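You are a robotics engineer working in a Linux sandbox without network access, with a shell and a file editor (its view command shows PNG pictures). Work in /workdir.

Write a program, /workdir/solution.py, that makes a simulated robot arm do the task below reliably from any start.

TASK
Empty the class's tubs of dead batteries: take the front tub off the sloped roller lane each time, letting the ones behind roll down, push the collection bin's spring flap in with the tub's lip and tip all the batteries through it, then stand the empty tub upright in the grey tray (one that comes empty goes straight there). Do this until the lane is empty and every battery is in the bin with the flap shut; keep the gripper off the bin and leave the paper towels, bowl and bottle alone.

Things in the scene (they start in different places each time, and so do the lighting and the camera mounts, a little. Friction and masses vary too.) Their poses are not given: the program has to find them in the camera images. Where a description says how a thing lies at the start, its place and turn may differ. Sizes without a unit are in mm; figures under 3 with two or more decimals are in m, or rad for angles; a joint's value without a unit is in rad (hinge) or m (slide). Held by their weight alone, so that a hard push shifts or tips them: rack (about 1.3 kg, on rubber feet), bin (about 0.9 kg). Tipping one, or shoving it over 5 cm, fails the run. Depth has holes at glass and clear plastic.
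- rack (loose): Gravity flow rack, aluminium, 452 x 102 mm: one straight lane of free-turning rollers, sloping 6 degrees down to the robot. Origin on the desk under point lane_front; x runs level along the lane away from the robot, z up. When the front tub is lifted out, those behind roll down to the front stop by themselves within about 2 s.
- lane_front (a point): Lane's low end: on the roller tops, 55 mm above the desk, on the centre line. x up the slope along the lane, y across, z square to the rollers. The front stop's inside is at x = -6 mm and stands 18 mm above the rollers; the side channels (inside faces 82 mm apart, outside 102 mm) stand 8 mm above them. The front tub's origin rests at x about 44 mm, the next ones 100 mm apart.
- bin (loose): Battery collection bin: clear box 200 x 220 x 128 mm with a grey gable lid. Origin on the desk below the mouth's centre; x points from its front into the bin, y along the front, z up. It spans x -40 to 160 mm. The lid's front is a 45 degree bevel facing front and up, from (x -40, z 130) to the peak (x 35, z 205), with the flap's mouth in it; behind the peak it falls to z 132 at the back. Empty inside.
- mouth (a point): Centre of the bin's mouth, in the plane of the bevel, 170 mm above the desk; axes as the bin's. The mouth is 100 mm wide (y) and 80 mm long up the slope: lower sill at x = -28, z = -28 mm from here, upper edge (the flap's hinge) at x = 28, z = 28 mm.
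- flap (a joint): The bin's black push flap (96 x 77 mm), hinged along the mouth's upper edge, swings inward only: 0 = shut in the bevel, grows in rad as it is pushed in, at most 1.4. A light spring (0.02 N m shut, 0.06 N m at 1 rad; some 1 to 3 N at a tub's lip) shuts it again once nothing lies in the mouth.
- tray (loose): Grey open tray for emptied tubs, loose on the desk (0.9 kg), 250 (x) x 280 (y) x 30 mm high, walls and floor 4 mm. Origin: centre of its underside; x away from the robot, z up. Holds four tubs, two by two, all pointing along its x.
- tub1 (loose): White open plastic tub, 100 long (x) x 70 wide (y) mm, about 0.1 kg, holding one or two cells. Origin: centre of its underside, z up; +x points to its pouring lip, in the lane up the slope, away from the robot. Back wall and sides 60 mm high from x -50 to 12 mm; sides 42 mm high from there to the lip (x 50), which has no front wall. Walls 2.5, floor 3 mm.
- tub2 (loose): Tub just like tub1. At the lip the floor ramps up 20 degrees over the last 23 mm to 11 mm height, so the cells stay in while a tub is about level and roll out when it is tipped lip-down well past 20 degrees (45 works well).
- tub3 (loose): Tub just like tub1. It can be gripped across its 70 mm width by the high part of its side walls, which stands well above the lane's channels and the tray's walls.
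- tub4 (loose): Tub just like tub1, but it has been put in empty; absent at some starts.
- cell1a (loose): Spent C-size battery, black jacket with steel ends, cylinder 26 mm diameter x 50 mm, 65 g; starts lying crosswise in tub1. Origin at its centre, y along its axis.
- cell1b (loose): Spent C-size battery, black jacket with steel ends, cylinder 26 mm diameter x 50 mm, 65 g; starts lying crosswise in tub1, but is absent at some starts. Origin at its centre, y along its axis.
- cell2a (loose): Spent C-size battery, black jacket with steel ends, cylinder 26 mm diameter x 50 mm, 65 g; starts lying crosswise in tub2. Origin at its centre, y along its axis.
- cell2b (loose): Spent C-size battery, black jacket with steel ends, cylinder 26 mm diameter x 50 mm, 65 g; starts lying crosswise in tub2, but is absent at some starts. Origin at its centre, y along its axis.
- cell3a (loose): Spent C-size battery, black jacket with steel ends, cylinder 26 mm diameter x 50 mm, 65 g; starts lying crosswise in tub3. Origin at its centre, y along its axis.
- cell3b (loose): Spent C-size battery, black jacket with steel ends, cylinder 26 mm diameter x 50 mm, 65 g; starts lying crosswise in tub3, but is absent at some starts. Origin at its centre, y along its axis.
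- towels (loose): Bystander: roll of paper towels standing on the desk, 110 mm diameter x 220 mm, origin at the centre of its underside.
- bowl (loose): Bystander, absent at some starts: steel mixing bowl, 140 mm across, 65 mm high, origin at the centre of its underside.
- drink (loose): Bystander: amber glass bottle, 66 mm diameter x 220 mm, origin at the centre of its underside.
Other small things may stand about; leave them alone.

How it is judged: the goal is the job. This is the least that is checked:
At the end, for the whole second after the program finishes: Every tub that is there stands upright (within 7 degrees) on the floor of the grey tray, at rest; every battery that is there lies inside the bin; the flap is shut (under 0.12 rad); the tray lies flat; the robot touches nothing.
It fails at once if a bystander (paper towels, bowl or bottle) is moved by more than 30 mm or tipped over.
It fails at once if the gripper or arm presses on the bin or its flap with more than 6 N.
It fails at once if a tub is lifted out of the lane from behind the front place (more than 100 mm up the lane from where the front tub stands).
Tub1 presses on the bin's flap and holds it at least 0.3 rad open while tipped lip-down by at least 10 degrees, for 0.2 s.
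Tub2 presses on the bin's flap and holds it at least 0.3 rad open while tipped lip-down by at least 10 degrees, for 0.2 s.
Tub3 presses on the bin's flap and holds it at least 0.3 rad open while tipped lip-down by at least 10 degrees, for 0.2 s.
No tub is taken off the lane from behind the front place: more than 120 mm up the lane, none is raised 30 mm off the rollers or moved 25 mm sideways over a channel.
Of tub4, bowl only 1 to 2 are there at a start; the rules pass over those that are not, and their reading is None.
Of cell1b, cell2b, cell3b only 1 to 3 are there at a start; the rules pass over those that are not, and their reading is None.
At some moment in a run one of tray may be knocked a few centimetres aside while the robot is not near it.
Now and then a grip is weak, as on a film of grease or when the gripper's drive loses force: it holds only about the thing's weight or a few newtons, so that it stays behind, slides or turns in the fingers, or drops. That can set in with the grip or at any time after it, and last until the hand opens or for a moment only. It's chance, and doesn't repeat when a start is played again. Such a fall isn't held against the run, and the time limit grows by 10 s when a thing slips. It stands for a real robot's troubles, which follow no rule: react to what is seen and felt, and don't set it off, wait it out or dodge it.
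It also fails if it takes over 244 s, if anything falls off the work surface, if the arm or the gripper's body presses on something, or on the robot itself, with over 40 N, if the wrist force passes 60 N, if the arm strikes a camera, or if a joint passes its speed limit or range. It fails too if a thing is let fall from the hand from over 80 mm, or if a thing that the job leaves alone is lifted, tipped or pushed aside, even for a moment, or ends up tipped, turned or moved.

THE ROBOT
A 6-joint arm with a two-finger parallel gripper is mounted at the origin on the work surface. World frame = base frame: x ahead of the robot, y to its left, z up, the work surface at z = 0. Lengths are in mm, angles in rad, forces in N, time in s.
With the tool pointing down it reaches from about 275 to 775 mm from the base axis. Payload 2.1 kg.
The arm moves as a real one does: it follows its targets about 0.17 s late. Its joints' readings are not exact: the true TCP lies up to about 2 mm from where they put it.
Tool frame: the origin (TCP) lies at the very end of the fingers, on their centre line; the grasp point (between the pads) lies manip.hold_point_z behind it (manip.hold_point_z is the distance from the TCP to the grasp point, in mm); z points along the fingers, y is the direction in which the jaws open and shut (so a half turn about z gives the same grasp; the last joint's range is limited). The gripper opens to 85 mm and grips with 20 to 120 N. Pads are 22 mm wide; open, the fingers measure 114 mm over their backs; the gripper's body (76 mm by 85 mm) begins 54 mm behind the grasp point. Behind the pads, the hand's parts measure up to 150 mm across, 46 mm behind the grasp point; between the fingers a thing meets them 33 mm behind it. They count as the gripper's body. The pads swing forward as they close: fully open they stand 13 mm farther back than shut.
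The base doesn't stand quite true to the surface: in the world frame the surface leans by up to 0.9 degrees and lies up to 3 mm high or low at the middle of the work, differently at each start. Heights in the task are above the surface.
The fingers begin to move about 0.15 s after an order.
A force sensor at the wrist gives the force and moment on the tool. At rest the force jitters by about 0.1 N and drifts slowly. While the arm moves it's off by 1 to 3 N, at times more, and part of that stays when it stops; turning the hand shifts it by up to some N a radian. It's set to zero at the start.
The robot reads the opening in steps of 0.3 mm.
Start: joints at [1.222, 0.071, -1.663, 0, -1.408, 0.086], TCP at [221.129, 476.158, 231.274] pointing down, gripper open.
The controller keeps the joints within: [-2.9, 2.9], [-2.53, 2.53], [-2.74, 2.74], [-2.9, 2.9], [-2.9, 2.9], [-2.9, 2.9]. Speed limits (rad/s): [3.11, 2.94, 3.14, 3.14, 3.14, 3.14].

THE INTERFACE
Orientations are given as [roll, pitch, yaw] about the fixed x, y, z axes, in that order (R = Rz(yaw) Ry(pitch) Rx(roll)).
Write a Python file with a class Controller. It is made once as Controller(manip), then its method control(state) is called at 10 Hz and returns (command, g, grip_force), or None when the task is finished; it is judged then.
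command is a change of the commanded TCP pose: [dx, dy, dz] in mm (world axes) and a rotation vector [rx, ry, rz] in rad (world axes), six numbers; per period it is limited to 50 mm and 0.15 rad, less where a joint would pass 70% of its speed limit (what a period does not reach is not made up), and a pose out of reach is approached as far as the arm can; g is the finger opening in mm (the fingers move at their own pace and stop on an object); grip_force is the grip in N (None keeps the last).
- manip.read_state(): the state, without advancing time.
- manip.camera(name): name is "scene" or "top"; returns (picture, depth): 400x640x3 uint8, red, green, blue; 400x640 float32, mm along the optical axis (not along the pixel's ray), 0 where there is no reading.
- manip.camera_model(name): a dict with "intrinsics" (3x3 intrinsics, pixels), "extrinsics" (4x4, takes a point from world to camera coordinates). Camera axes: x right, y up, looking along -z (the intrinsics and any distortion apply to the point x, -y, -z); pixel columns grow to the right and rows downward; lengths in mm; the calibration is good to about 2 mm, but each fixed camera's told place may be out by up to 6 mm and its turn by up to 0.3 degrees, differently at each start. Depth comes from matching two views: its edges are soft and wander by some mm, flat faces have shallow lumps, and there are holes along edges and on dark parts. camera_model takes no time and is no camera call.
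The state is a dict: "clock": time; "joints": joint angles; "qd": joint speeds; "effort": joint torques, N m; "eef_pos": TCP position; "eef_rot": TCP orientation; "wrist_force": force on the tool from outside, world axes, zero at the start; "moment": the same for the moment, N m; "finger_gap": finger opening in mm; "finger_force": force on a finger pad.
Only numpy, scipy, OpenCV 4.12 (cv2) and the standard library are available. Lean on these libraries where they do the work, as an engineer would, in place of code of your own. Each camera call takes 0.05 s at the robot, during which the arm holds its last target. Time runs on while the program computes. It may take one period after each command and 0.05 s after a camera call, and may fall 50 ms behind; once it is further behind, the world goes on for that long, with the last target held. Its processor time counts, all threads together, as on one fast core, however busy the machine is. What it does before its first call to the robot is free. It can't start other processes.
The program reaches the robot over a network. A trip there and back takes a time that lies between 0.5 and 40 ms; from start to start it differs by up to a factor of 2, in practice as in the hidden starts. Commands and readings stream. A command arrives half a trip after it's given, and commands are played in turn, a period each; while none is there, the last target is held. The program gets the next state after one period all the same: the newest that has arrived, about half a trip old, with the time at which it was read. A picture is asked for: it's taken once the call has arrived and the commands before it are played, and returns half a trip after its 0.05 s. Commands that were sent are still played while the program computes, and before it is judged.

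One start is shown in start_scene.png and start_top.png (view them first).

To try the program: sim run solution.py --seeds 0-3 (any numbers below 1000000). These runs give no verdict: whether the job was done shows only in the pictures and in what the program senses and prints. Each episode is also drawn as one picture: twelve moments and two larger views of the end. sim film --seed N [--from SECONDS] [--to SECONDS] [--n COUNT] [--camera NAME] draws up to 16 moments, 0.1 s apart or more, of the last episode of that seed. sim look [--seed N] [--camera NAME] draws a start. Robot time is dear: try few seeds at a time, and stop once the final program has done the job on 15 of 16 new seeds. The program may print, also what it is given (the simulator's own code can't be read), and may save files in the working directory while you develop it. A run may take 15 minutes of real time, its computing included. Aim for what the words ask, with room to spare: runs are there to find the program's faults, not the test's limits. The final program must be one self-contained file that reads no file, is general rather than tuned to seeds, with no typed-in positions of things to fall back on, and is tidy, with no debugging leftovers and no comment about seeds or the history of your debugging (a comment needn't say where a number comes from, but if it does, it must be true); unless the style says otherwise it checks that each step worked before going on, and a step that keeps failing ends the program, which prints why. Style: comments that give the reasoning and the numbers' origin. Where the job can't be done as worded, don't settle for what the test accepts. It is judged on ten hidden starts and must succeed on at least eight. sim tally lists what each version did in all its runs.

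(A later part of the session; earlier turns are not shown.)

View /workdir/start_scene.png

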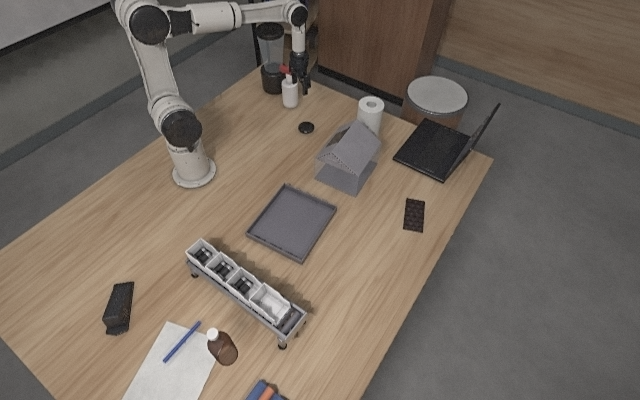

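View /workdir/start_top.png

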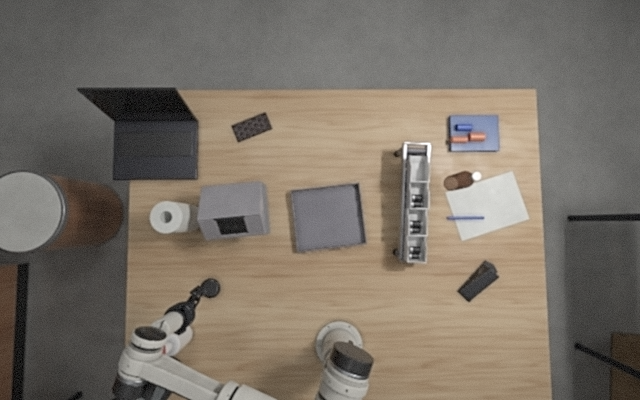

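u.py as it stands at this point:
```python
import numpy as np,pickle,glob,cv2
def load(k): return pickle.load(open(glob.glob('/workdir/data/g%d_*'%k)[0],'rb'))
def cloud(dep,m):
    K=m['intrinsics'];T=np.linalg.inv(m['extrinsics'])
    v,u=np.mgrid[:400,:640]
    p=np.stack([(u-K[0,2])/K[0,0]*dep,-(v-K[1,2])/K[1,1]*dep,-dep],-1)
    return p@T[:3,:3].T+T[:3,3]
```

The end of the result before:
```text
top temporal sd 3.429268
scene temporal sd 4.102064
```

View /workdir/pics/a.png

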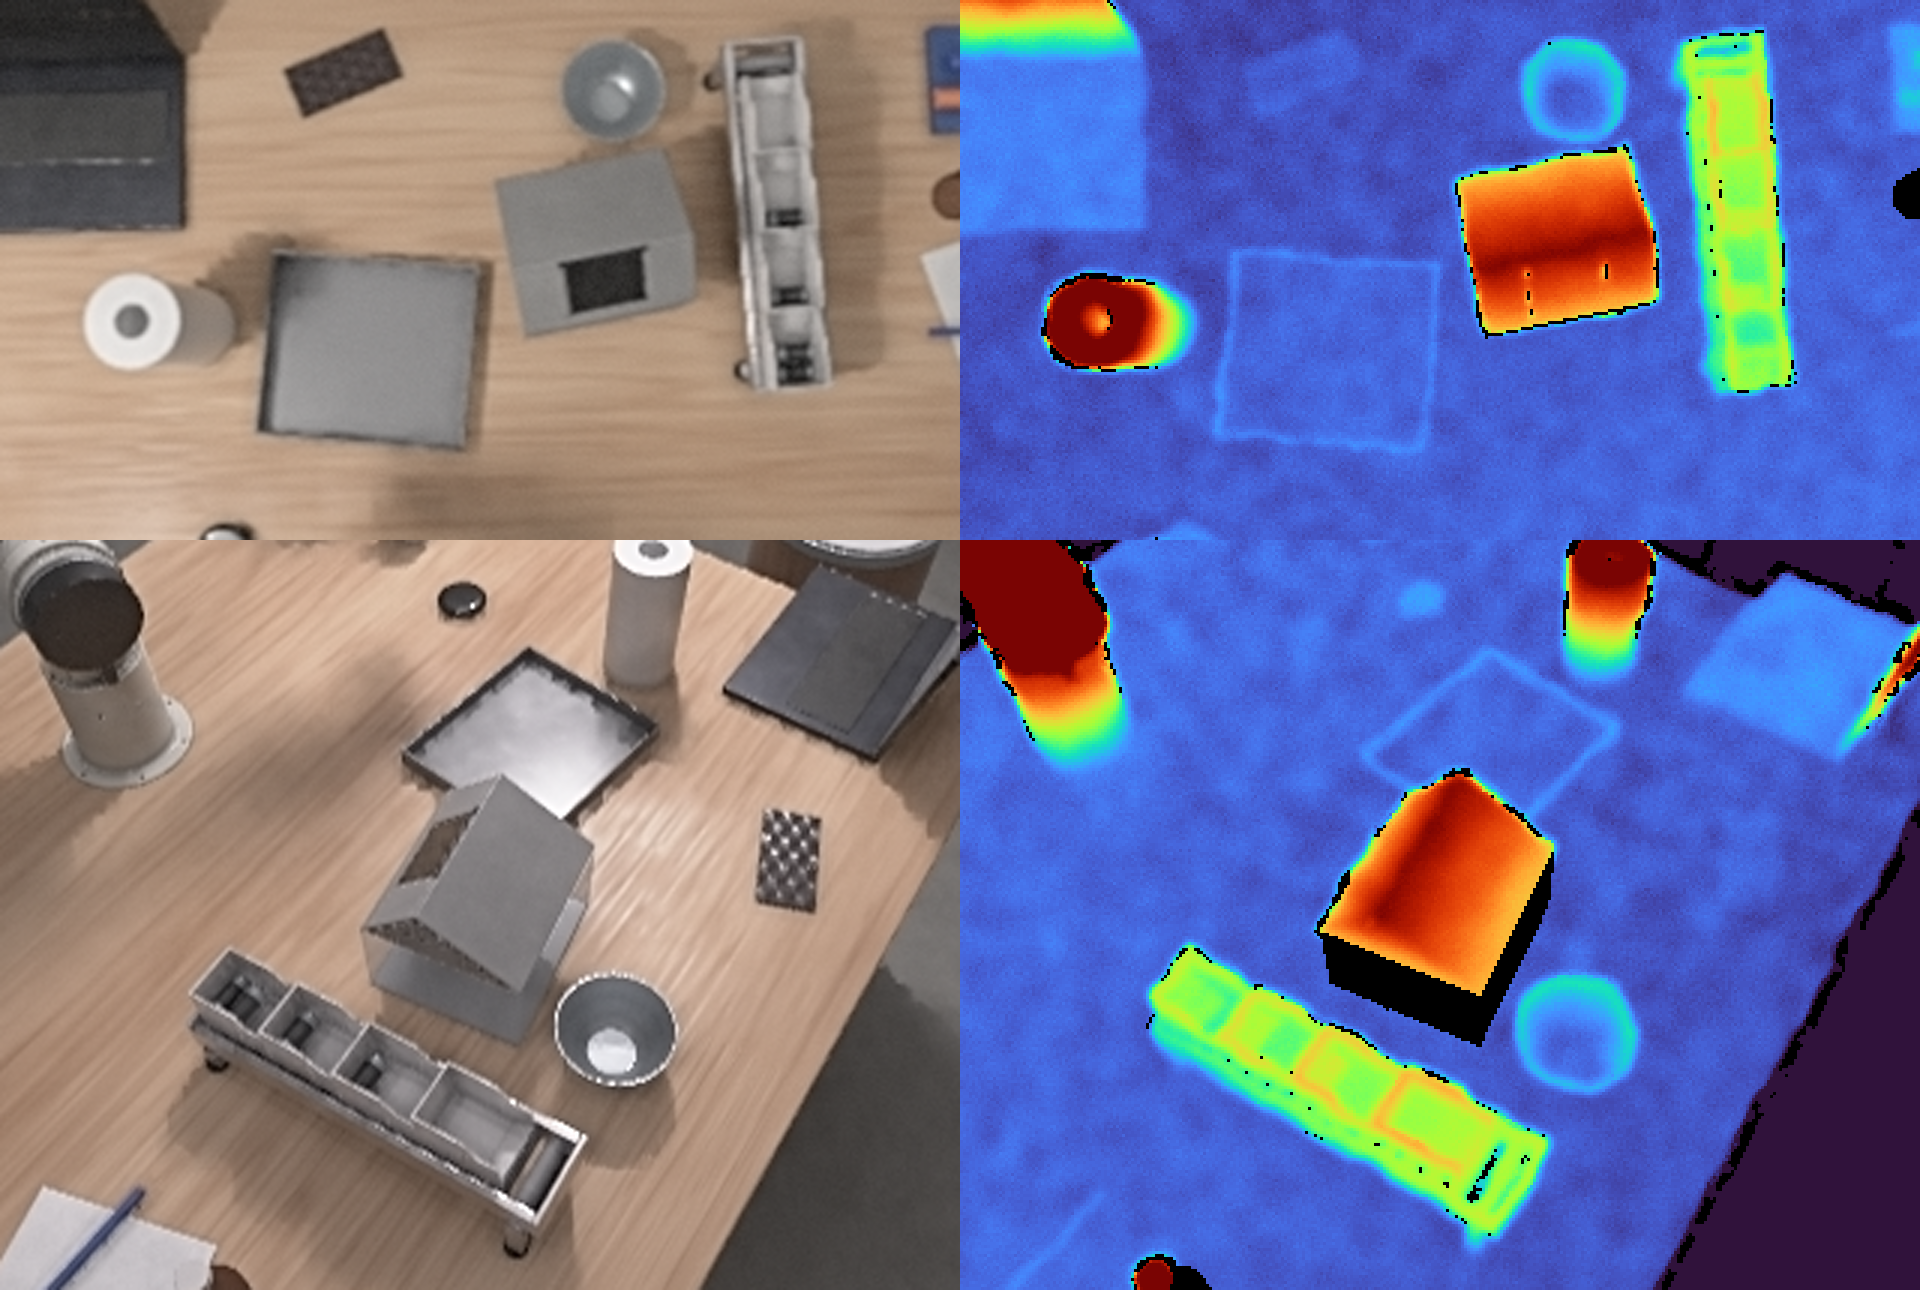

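```bash
cd /workdir; mkdir -p cal; cat > exp1.py <<'E'
import numpy as np, pickle, os
from scipy.spatial.transform import Rotation as Rot
def tool(yaw,pitch=0): return Rot.from_euler('z',yaw)*Rot.from_euler('y',pitch)*Rot.from_euler('x',np.pi)
class Controller:
    def __init__(s,m): s.m=m; s.gen=None; s.g=85; s.log=[]; s.shots=[]
    def control(s,st):
        s.st=st
        if s.gen is None:
            s.p=st['eef_pos'].copy(); s.R=Rot.from_euler('xyz',st['eef_rot']); s.gen=s.run()
        s.log.append((st,s.p.copy(),s.R.as_rotvec()))
        c=next(s.gen,None)
        if c is None:
            pickle.dump((s.log,s.shots,{n:s.m.camera_model(n) for n in('top','scene')}),open('/workdir/cal/c%d.pkl'%len(os.listdir('/workdir/cal')),'wb')); return None
        return c,s.g,40
    def step(s,p,R):
        c=np.r_[p-s.p,(R*s.R.inv()).as_rotvec()]; s.p=p; s.R=R; yield c
    def move(s,p,R,v=300,w=.9):
        p=np.array(p,float);p0=s.p;R0=s.R;rv=(R*R0.inv()).as_rotvec()
        n=int(max(np.linalg.norm(p-p0)/v,np.linalg.norm(rv)/w,.3)*15)+1
        for i in range(1,n+1):
            u=i/n;u=u*u*(3-2*u)
            yield from s.step(p0+(p-p0)*u,Rot.from_rotvec(rv*u)*R0)
    def wait(s,n):
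        for _ in range(n): yield np.zeros(6)
    def shot(s):
        s.shots.append((s.m.read_state(),{n:[s.m.camera(n) for _ in range(3)] for n in('top','scene')}))
    def run(s):
        s.shot()
        yield from s.move([230,400,330],s.R)
        for p,yaw,pit in(([260,250,200],.6,0),([260,250,200],.6,.7),([330,0,280],0,.7),([200,-300,200],-1,.7),([200,-300,200],-.3,0)):
            if p[1]==0: yield from s.move([260,250,280],s.R)
            if p[1]<0 and pit: yield from s.move([260,-250,280],tool(-.8,.7))
            yield from s.move(p,tool(yaw,pit)); 
            for g in(85,0):
                s.g=g; yield from s.wait(12); s.shot()
        yield from s.move([200,-300,25],s.R); yield from s.wait(5)
        f0=s.st['wrist_force'][2]
        for i in range(70):
            yield from s.step(s.p-[0,0,.5],s.R)
            if s.st['wrist_force'][2]-f0>5: break
        print(s.st['eef_pos'],s.st['wrist_force'],s.p)
        yield from s.move(s.p+[0,0,30],s.R)
E
time sim run exp1.py --seeds 0-0; ls pics
cat > v3.py <<'E'
from u import *
import sys
from scipy.spatial.transform import Rotation as Rot
log,shots,M=pickle.load(open('cal/c%s.pkl'%sys.argv[1],'rb'))
def proj(P,m):
    q=np.atleast_2d(P)@m['extrinsics'][:3,:3].T+m['extrinsics'][:3,3];K=m['intrinsics']
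    return np.c_[K[0,0]*q[:,0]/-q[:,2]+K[0,2],K[1,1]*q[:,1]/q[:,2]+K[1,2]]
rows=[]
for n in M:
  for par in (0,1):
    r=[]
    for st,im in shots[1+par::2]:
        a=np.mean([x[0] for x in im[n]],0).astype(np.uint8)[...,::-1]
        uv=proj(st['eef_pos'],M[n])[0]
        A=np.array([[6,0,192-6*uv[0]],[0,6,192-6*uv[1]]])
        c=cv2.warpAffine(a,A,(384,384),flags=cv2.INTER_CUBIC);cv2.circle(c,(192,192),2,(0,0,255),-1);r.append(c)
    rows.append(np.hstack(r))
cv2.imwrite('pics/a.png',np.vstack(rows))
np.set_printoptions(precision=2,suppress=True,linewidth=200)
for st,_ in shots: print(st['clock'],st['eef_pos'],st['joints'],st['finger_gap'],st['wrist_force'],st['moment'])
for st,p,r in log[-45:]: print(round(st['clock'],2),st['eef_pos'],p,st['wrist_force'])
E
python3 v3.py 0
```

View /workdir/pics/a.png

```text
seed 0: stopped at 33.89 s: the program stopped with an error, or used up its computing time (33.89 s)
  peaks (forces smoothed over 0.04 s; joint_speed as a share of its limit): {'wrist_N': 28.22, 'joint_speed': 0.29}
  printed:
    Traceback (most recent call last):
      File "/workdir/exp1.py", line 13, in control
        pickle.dump((s.log,s.shots,{n:s.m.camera_model(n) for n in('top','scene')}),open('/workdir/cal/c%d.pkl'%len(os.listdir('/workdir/cal')),'wb')); return None
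        ~~~~~~~~~~~^^^^^^^^^^^^^^^^^^^^^^^^^^^^^^^^^^^^^^^^^^^^^^^^^^^^^^^^^^^^^^^^^^^^^^^^^^^^^^^^^^^^^^^^^^^^^^^^^^^^^^^^^^^^^^^^^^^^^^^^^^^^^^^^^^^
    OSError: [Errno 27] File too large
    [ 200.03544305 -299.99526064   -0.9419331 ] [-0.20457833  2.43255824 20.17583456] [ 200.  -300.    -2.5]
seed 0 drawn, picture: /workdir/pics/film_13_0.png
1 run
a.png
all_scene.png
all_top.png
film_13_0.png

real	1m10.919s
user	0m0.025s
sys	0m0.004s
Traceback (most recent call last):
  File "/workdir/v3.py", line 4, in <module>
    log,shots,M=pickle.load(open('cal/c%s.pkl'%sys.argv[1],'rb'))
                ~~~~~~~~~~~^^^^^^^^^^^^^^^^^^^^^^^^^^^^^^^^^^^^^^
_pickle.UnpicklingError: pickle data was truncated
```

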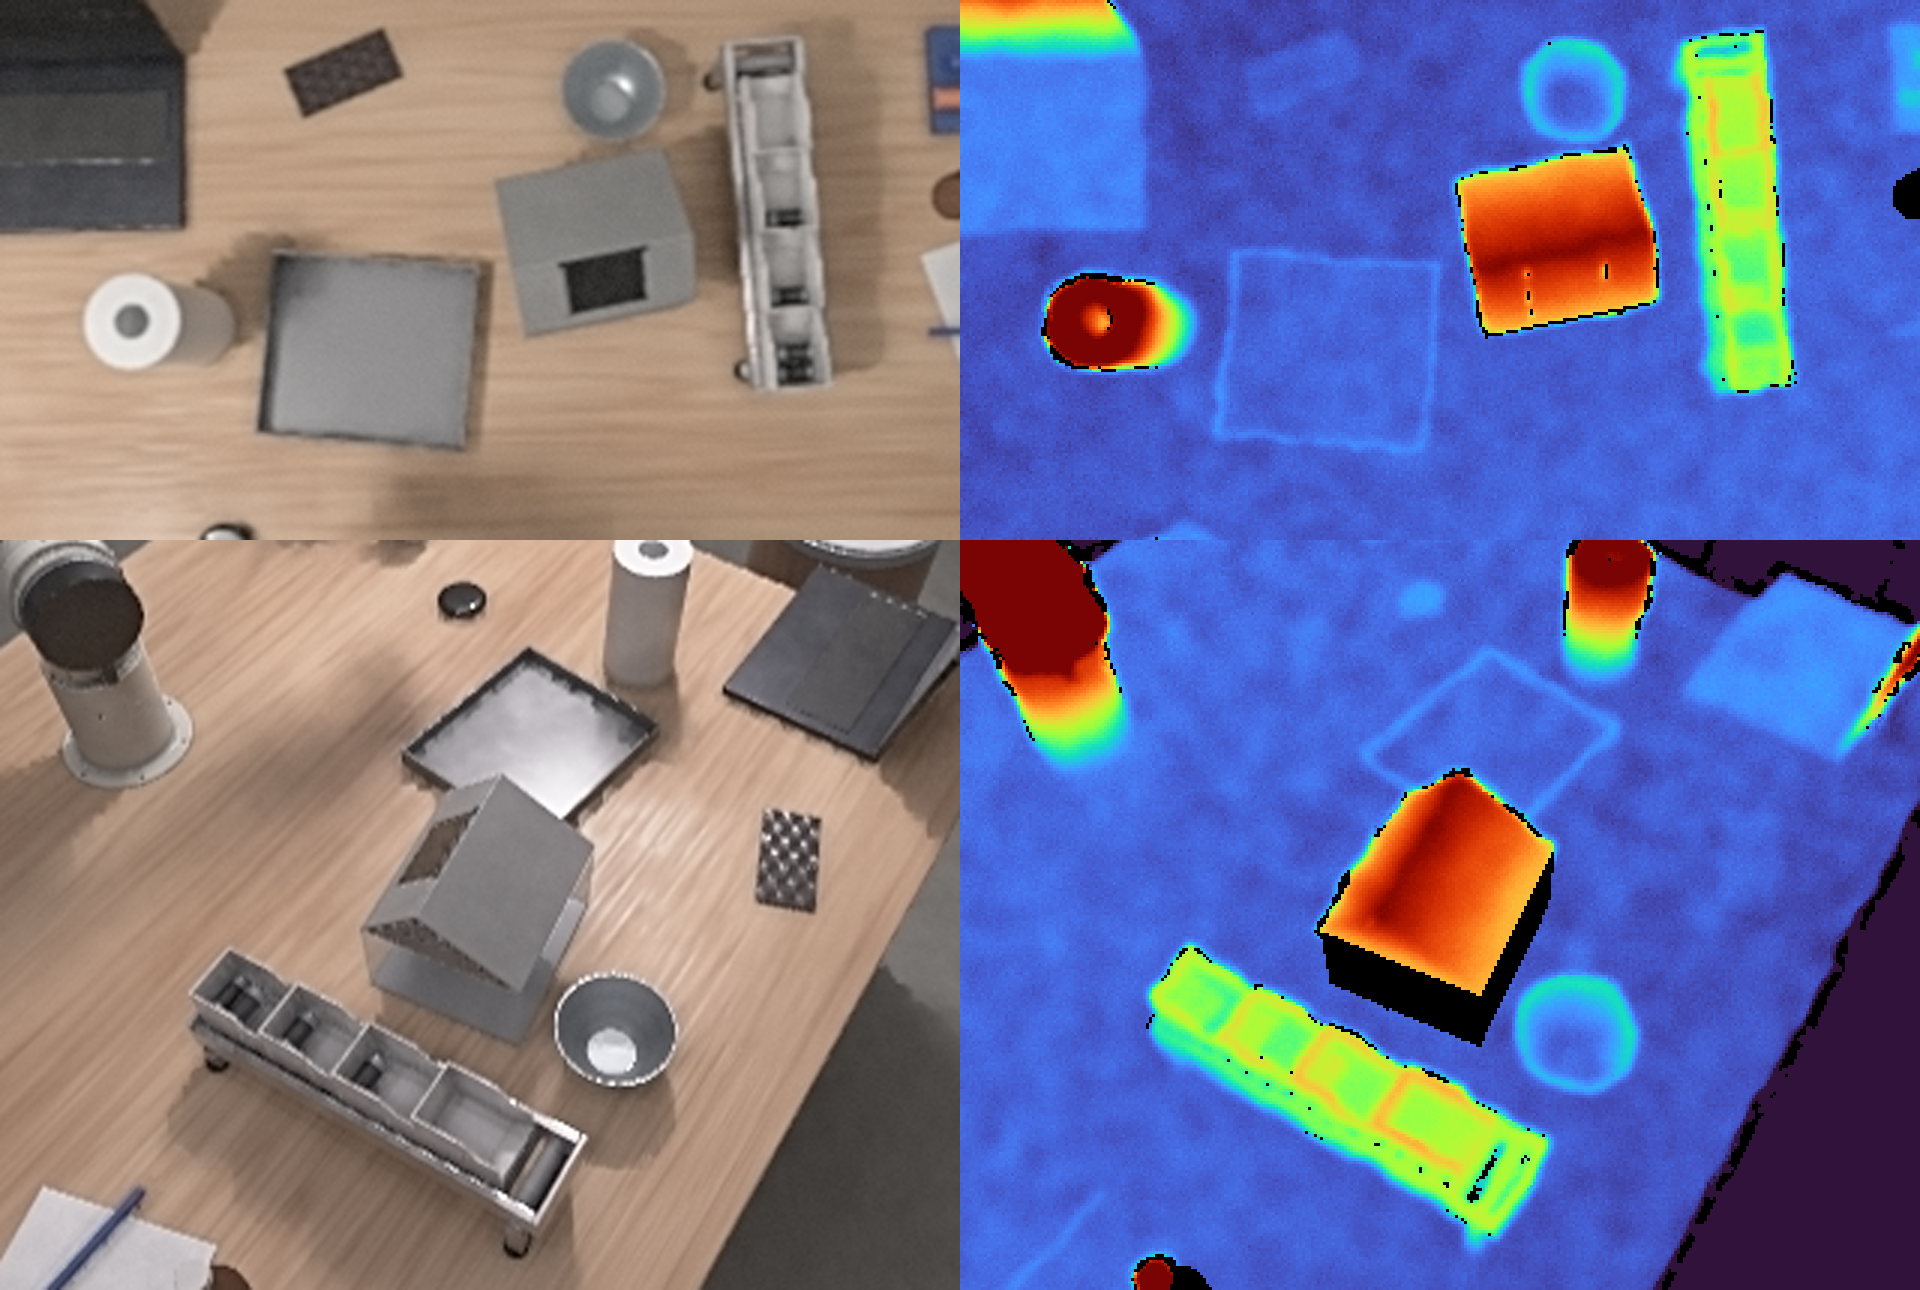

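```bash
cd /workdir; ls -la cal; rm cal/*; python3 - <<'E'
s=open('exp1.py').read()
s=s.replace("{n:[s.m.camera(n) for _ in range(3)] for n in('top','scene')}","{n:[avg([s.m.camera(n) for _ in range(3)])] for n in('top','scene')}")
s=s.replace("class Controller","""def avg(F):
    D=np.array([f[1] for f in F]);return np.mean([f[0] for f in F],0).round().astype(np.uint8),(D.sum(0)/np.maximum((D>0).sum(0),1)*10).astype(np.uint16)
class Controller""")
s=s.replace("[200,-300,25]","[200,-300,10]")
open('exp1.py','w').write(s)
E
time sim run exp1.py --seeds 1-1; python3 v3.py 0
```

View /workdir/pics/a.png

```text
total 65544
drwxr-xr-x 2 agent agent     4096 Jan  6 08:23 .
drwxr-xr-x 5 agent agent     4096 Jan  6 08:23 ..
-rw-r--r-- 1 agent agent 67108864 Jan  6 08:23 c0.pkl
seed 1: ran (31.22 s)
  peaks (forces smoothed over 0.04 s; joint_speed as a share of its limit): {'wrist_N': 24.04, 'joint_speed': 0.29}
  printed:
    [ 200.03548077 -299.98816142    4.41585257] [-1.58243825  2.71966385 17.94744324] [ 200. -300.    3.]
seed 1 drawn, picture: /workdir/pics/film_14_1.png
1 run
0.0 [221.09 476.13 231.07] [ 1.22  0.07 -1.66  0.   -1.41  0.09] 85.425 [0. 0. 0.] [0.01 0.   0.  ]
3.525 [260.03 250.04 200.2 ] [ 0.89 -0.42 -2.16 -0.   -1.4   0.29] 85.09 [-0.46  0.22  0.11] [0.   0.01 0.01]
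5.275 [260.04 250.02 200.2 ] [ 0.89 -0.42 -2.16 -0.   -1.4   0.29] 0.0 [-0.32  0.52  0.22] [-0.01  0.01  0.  ]
8.2167 [260.03 250.03 200.22] [ 0.78  0.27 -1.65  0.13 -1.91  0.18] 85.09 [0.07 0.29 0.1 ] [ 0.25 -0.35  0.01]
9.9583 [260.03 250.04 200.2 ] [ 0.78  0.27 -1.65  0.13 -1.91  0.18] 0.0 [-0.02  0.07  0.71] [ 0.24 -0.36  0.  ]
13.5 [330.03   0.04 280.2 ] [ 0.08  0.12 -1.66  0.06 -2.06  0.09] 85.09 [-0.43  0.31  0.52] [ 0.01 -0.42  0.01]
15.25 [330.03   0.03 280.21] [ 0.08  0.12 -1.66  0.06 -2.06  0.09] 0.0 [-0.33  0.55  0.26] [ 0.   -0.43  0.  ]
19.0 [ 200.05 -299.97  200.22] [-0.91  0.27 -1.65  0.06 -1.92  0.09] 85.09 [-0.7   0.11  0.16] [-0.36 -0.22 -0.  ]
20.7417 [ 200.04 -299.97  200.2 ] [-0.91  0.27 -1.65  0.06 -1.92  0.09] 0.0 [-0.67  0.08  0.29] [-0.36 -0.22 -0.01]
24.1833 [ 200.02 -299.98  200.2 ] [-0.86 -0.42 -2.16  0.   -1.4  -0.56] 85.09 [-0.62  0.32  0.09] [0.   0.01 0.  ]
25.925 [ 200.05 -299.96  200.2 ] [-0.86 -0.42 -2.16  0.   -1.4  -0.56] 0.0 [-0.15  0.41  0.07] [ 0.    0.   -0.01]
24.93 [ 200.06 -299.96  200.2 ] [ 200. -300.  200.] [-0.67  0.32 -0.12]
25.02 [ 200.06 -299.96  200.2 ] [ 200. -300.  200.] [-0.48  0.41  0.23]
25.12 [ 200.05 -299.96  200.2 ] [ 200. -300.  200.] [-0.8   0.32 -0.07]
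25.23 [ 200.06 -299.96  200.2 ] [ 200. -300.  200.] [-0.77  0.17  0.03]
25.32 [ 200.06 -299.96  200.21] [ 200. -300.  200.] [-0.22  0.19 -0.  ]
25.43 [ 200.06 -299.96  200.21] [ 200. -300.  200.] [-0.67  0.5   0.11]
25.52 [ 200.06 -299.96  200.21] [ 200. -300.  200.] [-0.49  0.36  0.08]
25.62 [ 200.06 -299.96  200.21] [ 200. -300.  200.] [-0.52  0.23  0.01]
25.73 [ 200.06 -299.96  200.21] [ 200. -300.  200.] [-0.5   0.47  0.22]
25.82 [ 200.05 -299.96  200.2 ] [ 200. -300.  200.] [-0.53  0.12  0.12]
25.93 [ 200.05 -299.96  200.2 ] [ 200. -300.  200.] [-0.15  0.41  0.07]
26.57 [ 200.06 -299.97  200.19] [ 200.   -300.    194.68] [-0.62  0.27  0.14]
26.68 [ 200.29 -300.24  198.85] [ 200.   -300.    180.24] [-0.96 -0.09  0.81]
26.77 [ 200.59 -300.57  192.06] [ 200.   -300.    158.96] [-1.03 -0.1   1.92]
26.88 [ 200.6  -300.59  177.34] [ 200.   -300.    133.12] [-2.36  0.9   1.09]
26.98 [ 200.65 -300.66  156.6 ] [ 200. -300.  105.] [-1.67  0.85  1.77]
27.07 [ 200.73 -300.76  131.63] [ 200.   -300.     76.88] [-1.16  1.19  0.38]
27.18 [ 200.71 -300.73  104.4 ] [ 200.   -300.     51.04] [-0.75  1.19 -0.09]
27.27 [ 200.52 -300.52   77.12] [ 200.   -300.     29.76] [0.1  0.55 0.57]
27.38 [ 200.17 -300.1    52.06] [ 200.   -300.     15.32] [-1.45  0.59  0.64]
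27.48 [ 199.64 -299.51   31.5 ] [ 200. -300.   10.] [-1.47  0.39 -1.27]
27.57 [ 199.07 -298.84   17.73] [ 200. -300.   10.] [-0.52  0.73 -0.4 ]
27.68 [ 199.19 -298.98   11.92] [ 200. -300.   10.] [-0.25 -0.23  0.12]
27.77 [ 200.   -299.92   11.13] [ 200. -300.   10.] [-1.03  0.29  0.41]
27.88 [ 200.39 -300.37   11.12] [ 200. -300.   10.] [-0.94  0.42 -0.15]
27.98 [ 200.4  -300.39   10.96] [ 200. -300.   10.] [-0.8   0.5   0.22]
28.07 [ 200.27 -300.24   10.67] [ 200.  -300.     9.5] [-0.32  0.37  0.19]
28.18 [ 200.2  -300.16   10.32] [ 200. -300.    9.] [-0.47  0.27  0.16]
28.27 [ 200.13 -300.07    9.79] [ 200.  -300.     8.5] [-0.5  -0.2   0.03]
28.38 [ 200.07 -300.01    9.23] [ 200. -300.    8.] [-0.38  0.06 -0.09]
28.48 [ 200.05 -299.98    8.69] [ 200.  -300.     7.5] [-0.16  0.    0.36]
28.57 [ 200.04 -299.97    8.18] [ 200. -300.    7.] [-0.47 -0.11  0.26]
28.68 [ 200.04 -299.97    7.68] [ 200.  -300.     6.5] [-0.61  0.01 -0.  ]
28.77 [ 200.04 -299.98    7.19] [ 200. -300.    6.] [-0.59 -0.11  0.01]
28.88 [ 200.04 -299.97    6.69] [ 200.  -300.     5.5] [-0.64  0.23  0.07]
28.98 [ 200.04 -299.97    6.19] [ 200. -300.    5.] [-0.49  0.41  0.01]
29.07 [ 200.04 -299.97    5.68] [ 200.  -300.     4.5] [-0.49  0.25  0.05]
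29.18 [ 200.03 -299.97    5.18] [ 200. -300.    4.] [-0.84  0.53  0.1 ]
29.27 [ 200.04 -299.97    4.69] [ 200.  -300.     3.5] [-0.72  0.61 -0.02]
29.38 [ 200.04 -299.99    4.42] [ 200. -300.    3.] [-1.58  2.72 17.95]
29.48 [ 200.05 -300.02    4.39] [ 200.   -300.      6.12] [-3.55  4.76 24.81]
29.57 [ 200.05 -299.98    4.5 ] [ 200.   -300.     13.56] [-0.91  1.27  6.11]
29.68 [ 199.25 -299.06    6.8 ] [ 200.   -300.     22.44] [-0.09  0.55 -1.  ]
29.77 [ 199.12 -298.91   13.54] [ 200.   -300.     29.88] [-2.43  0.62 -0.09]
29.88 [ 199.96 -299.88   22.46] [ 200. -300.   33.] [-0.79  0.66  0.55]

real	1m4.616s
user	0m0.026s
sys	0m0.004s
```

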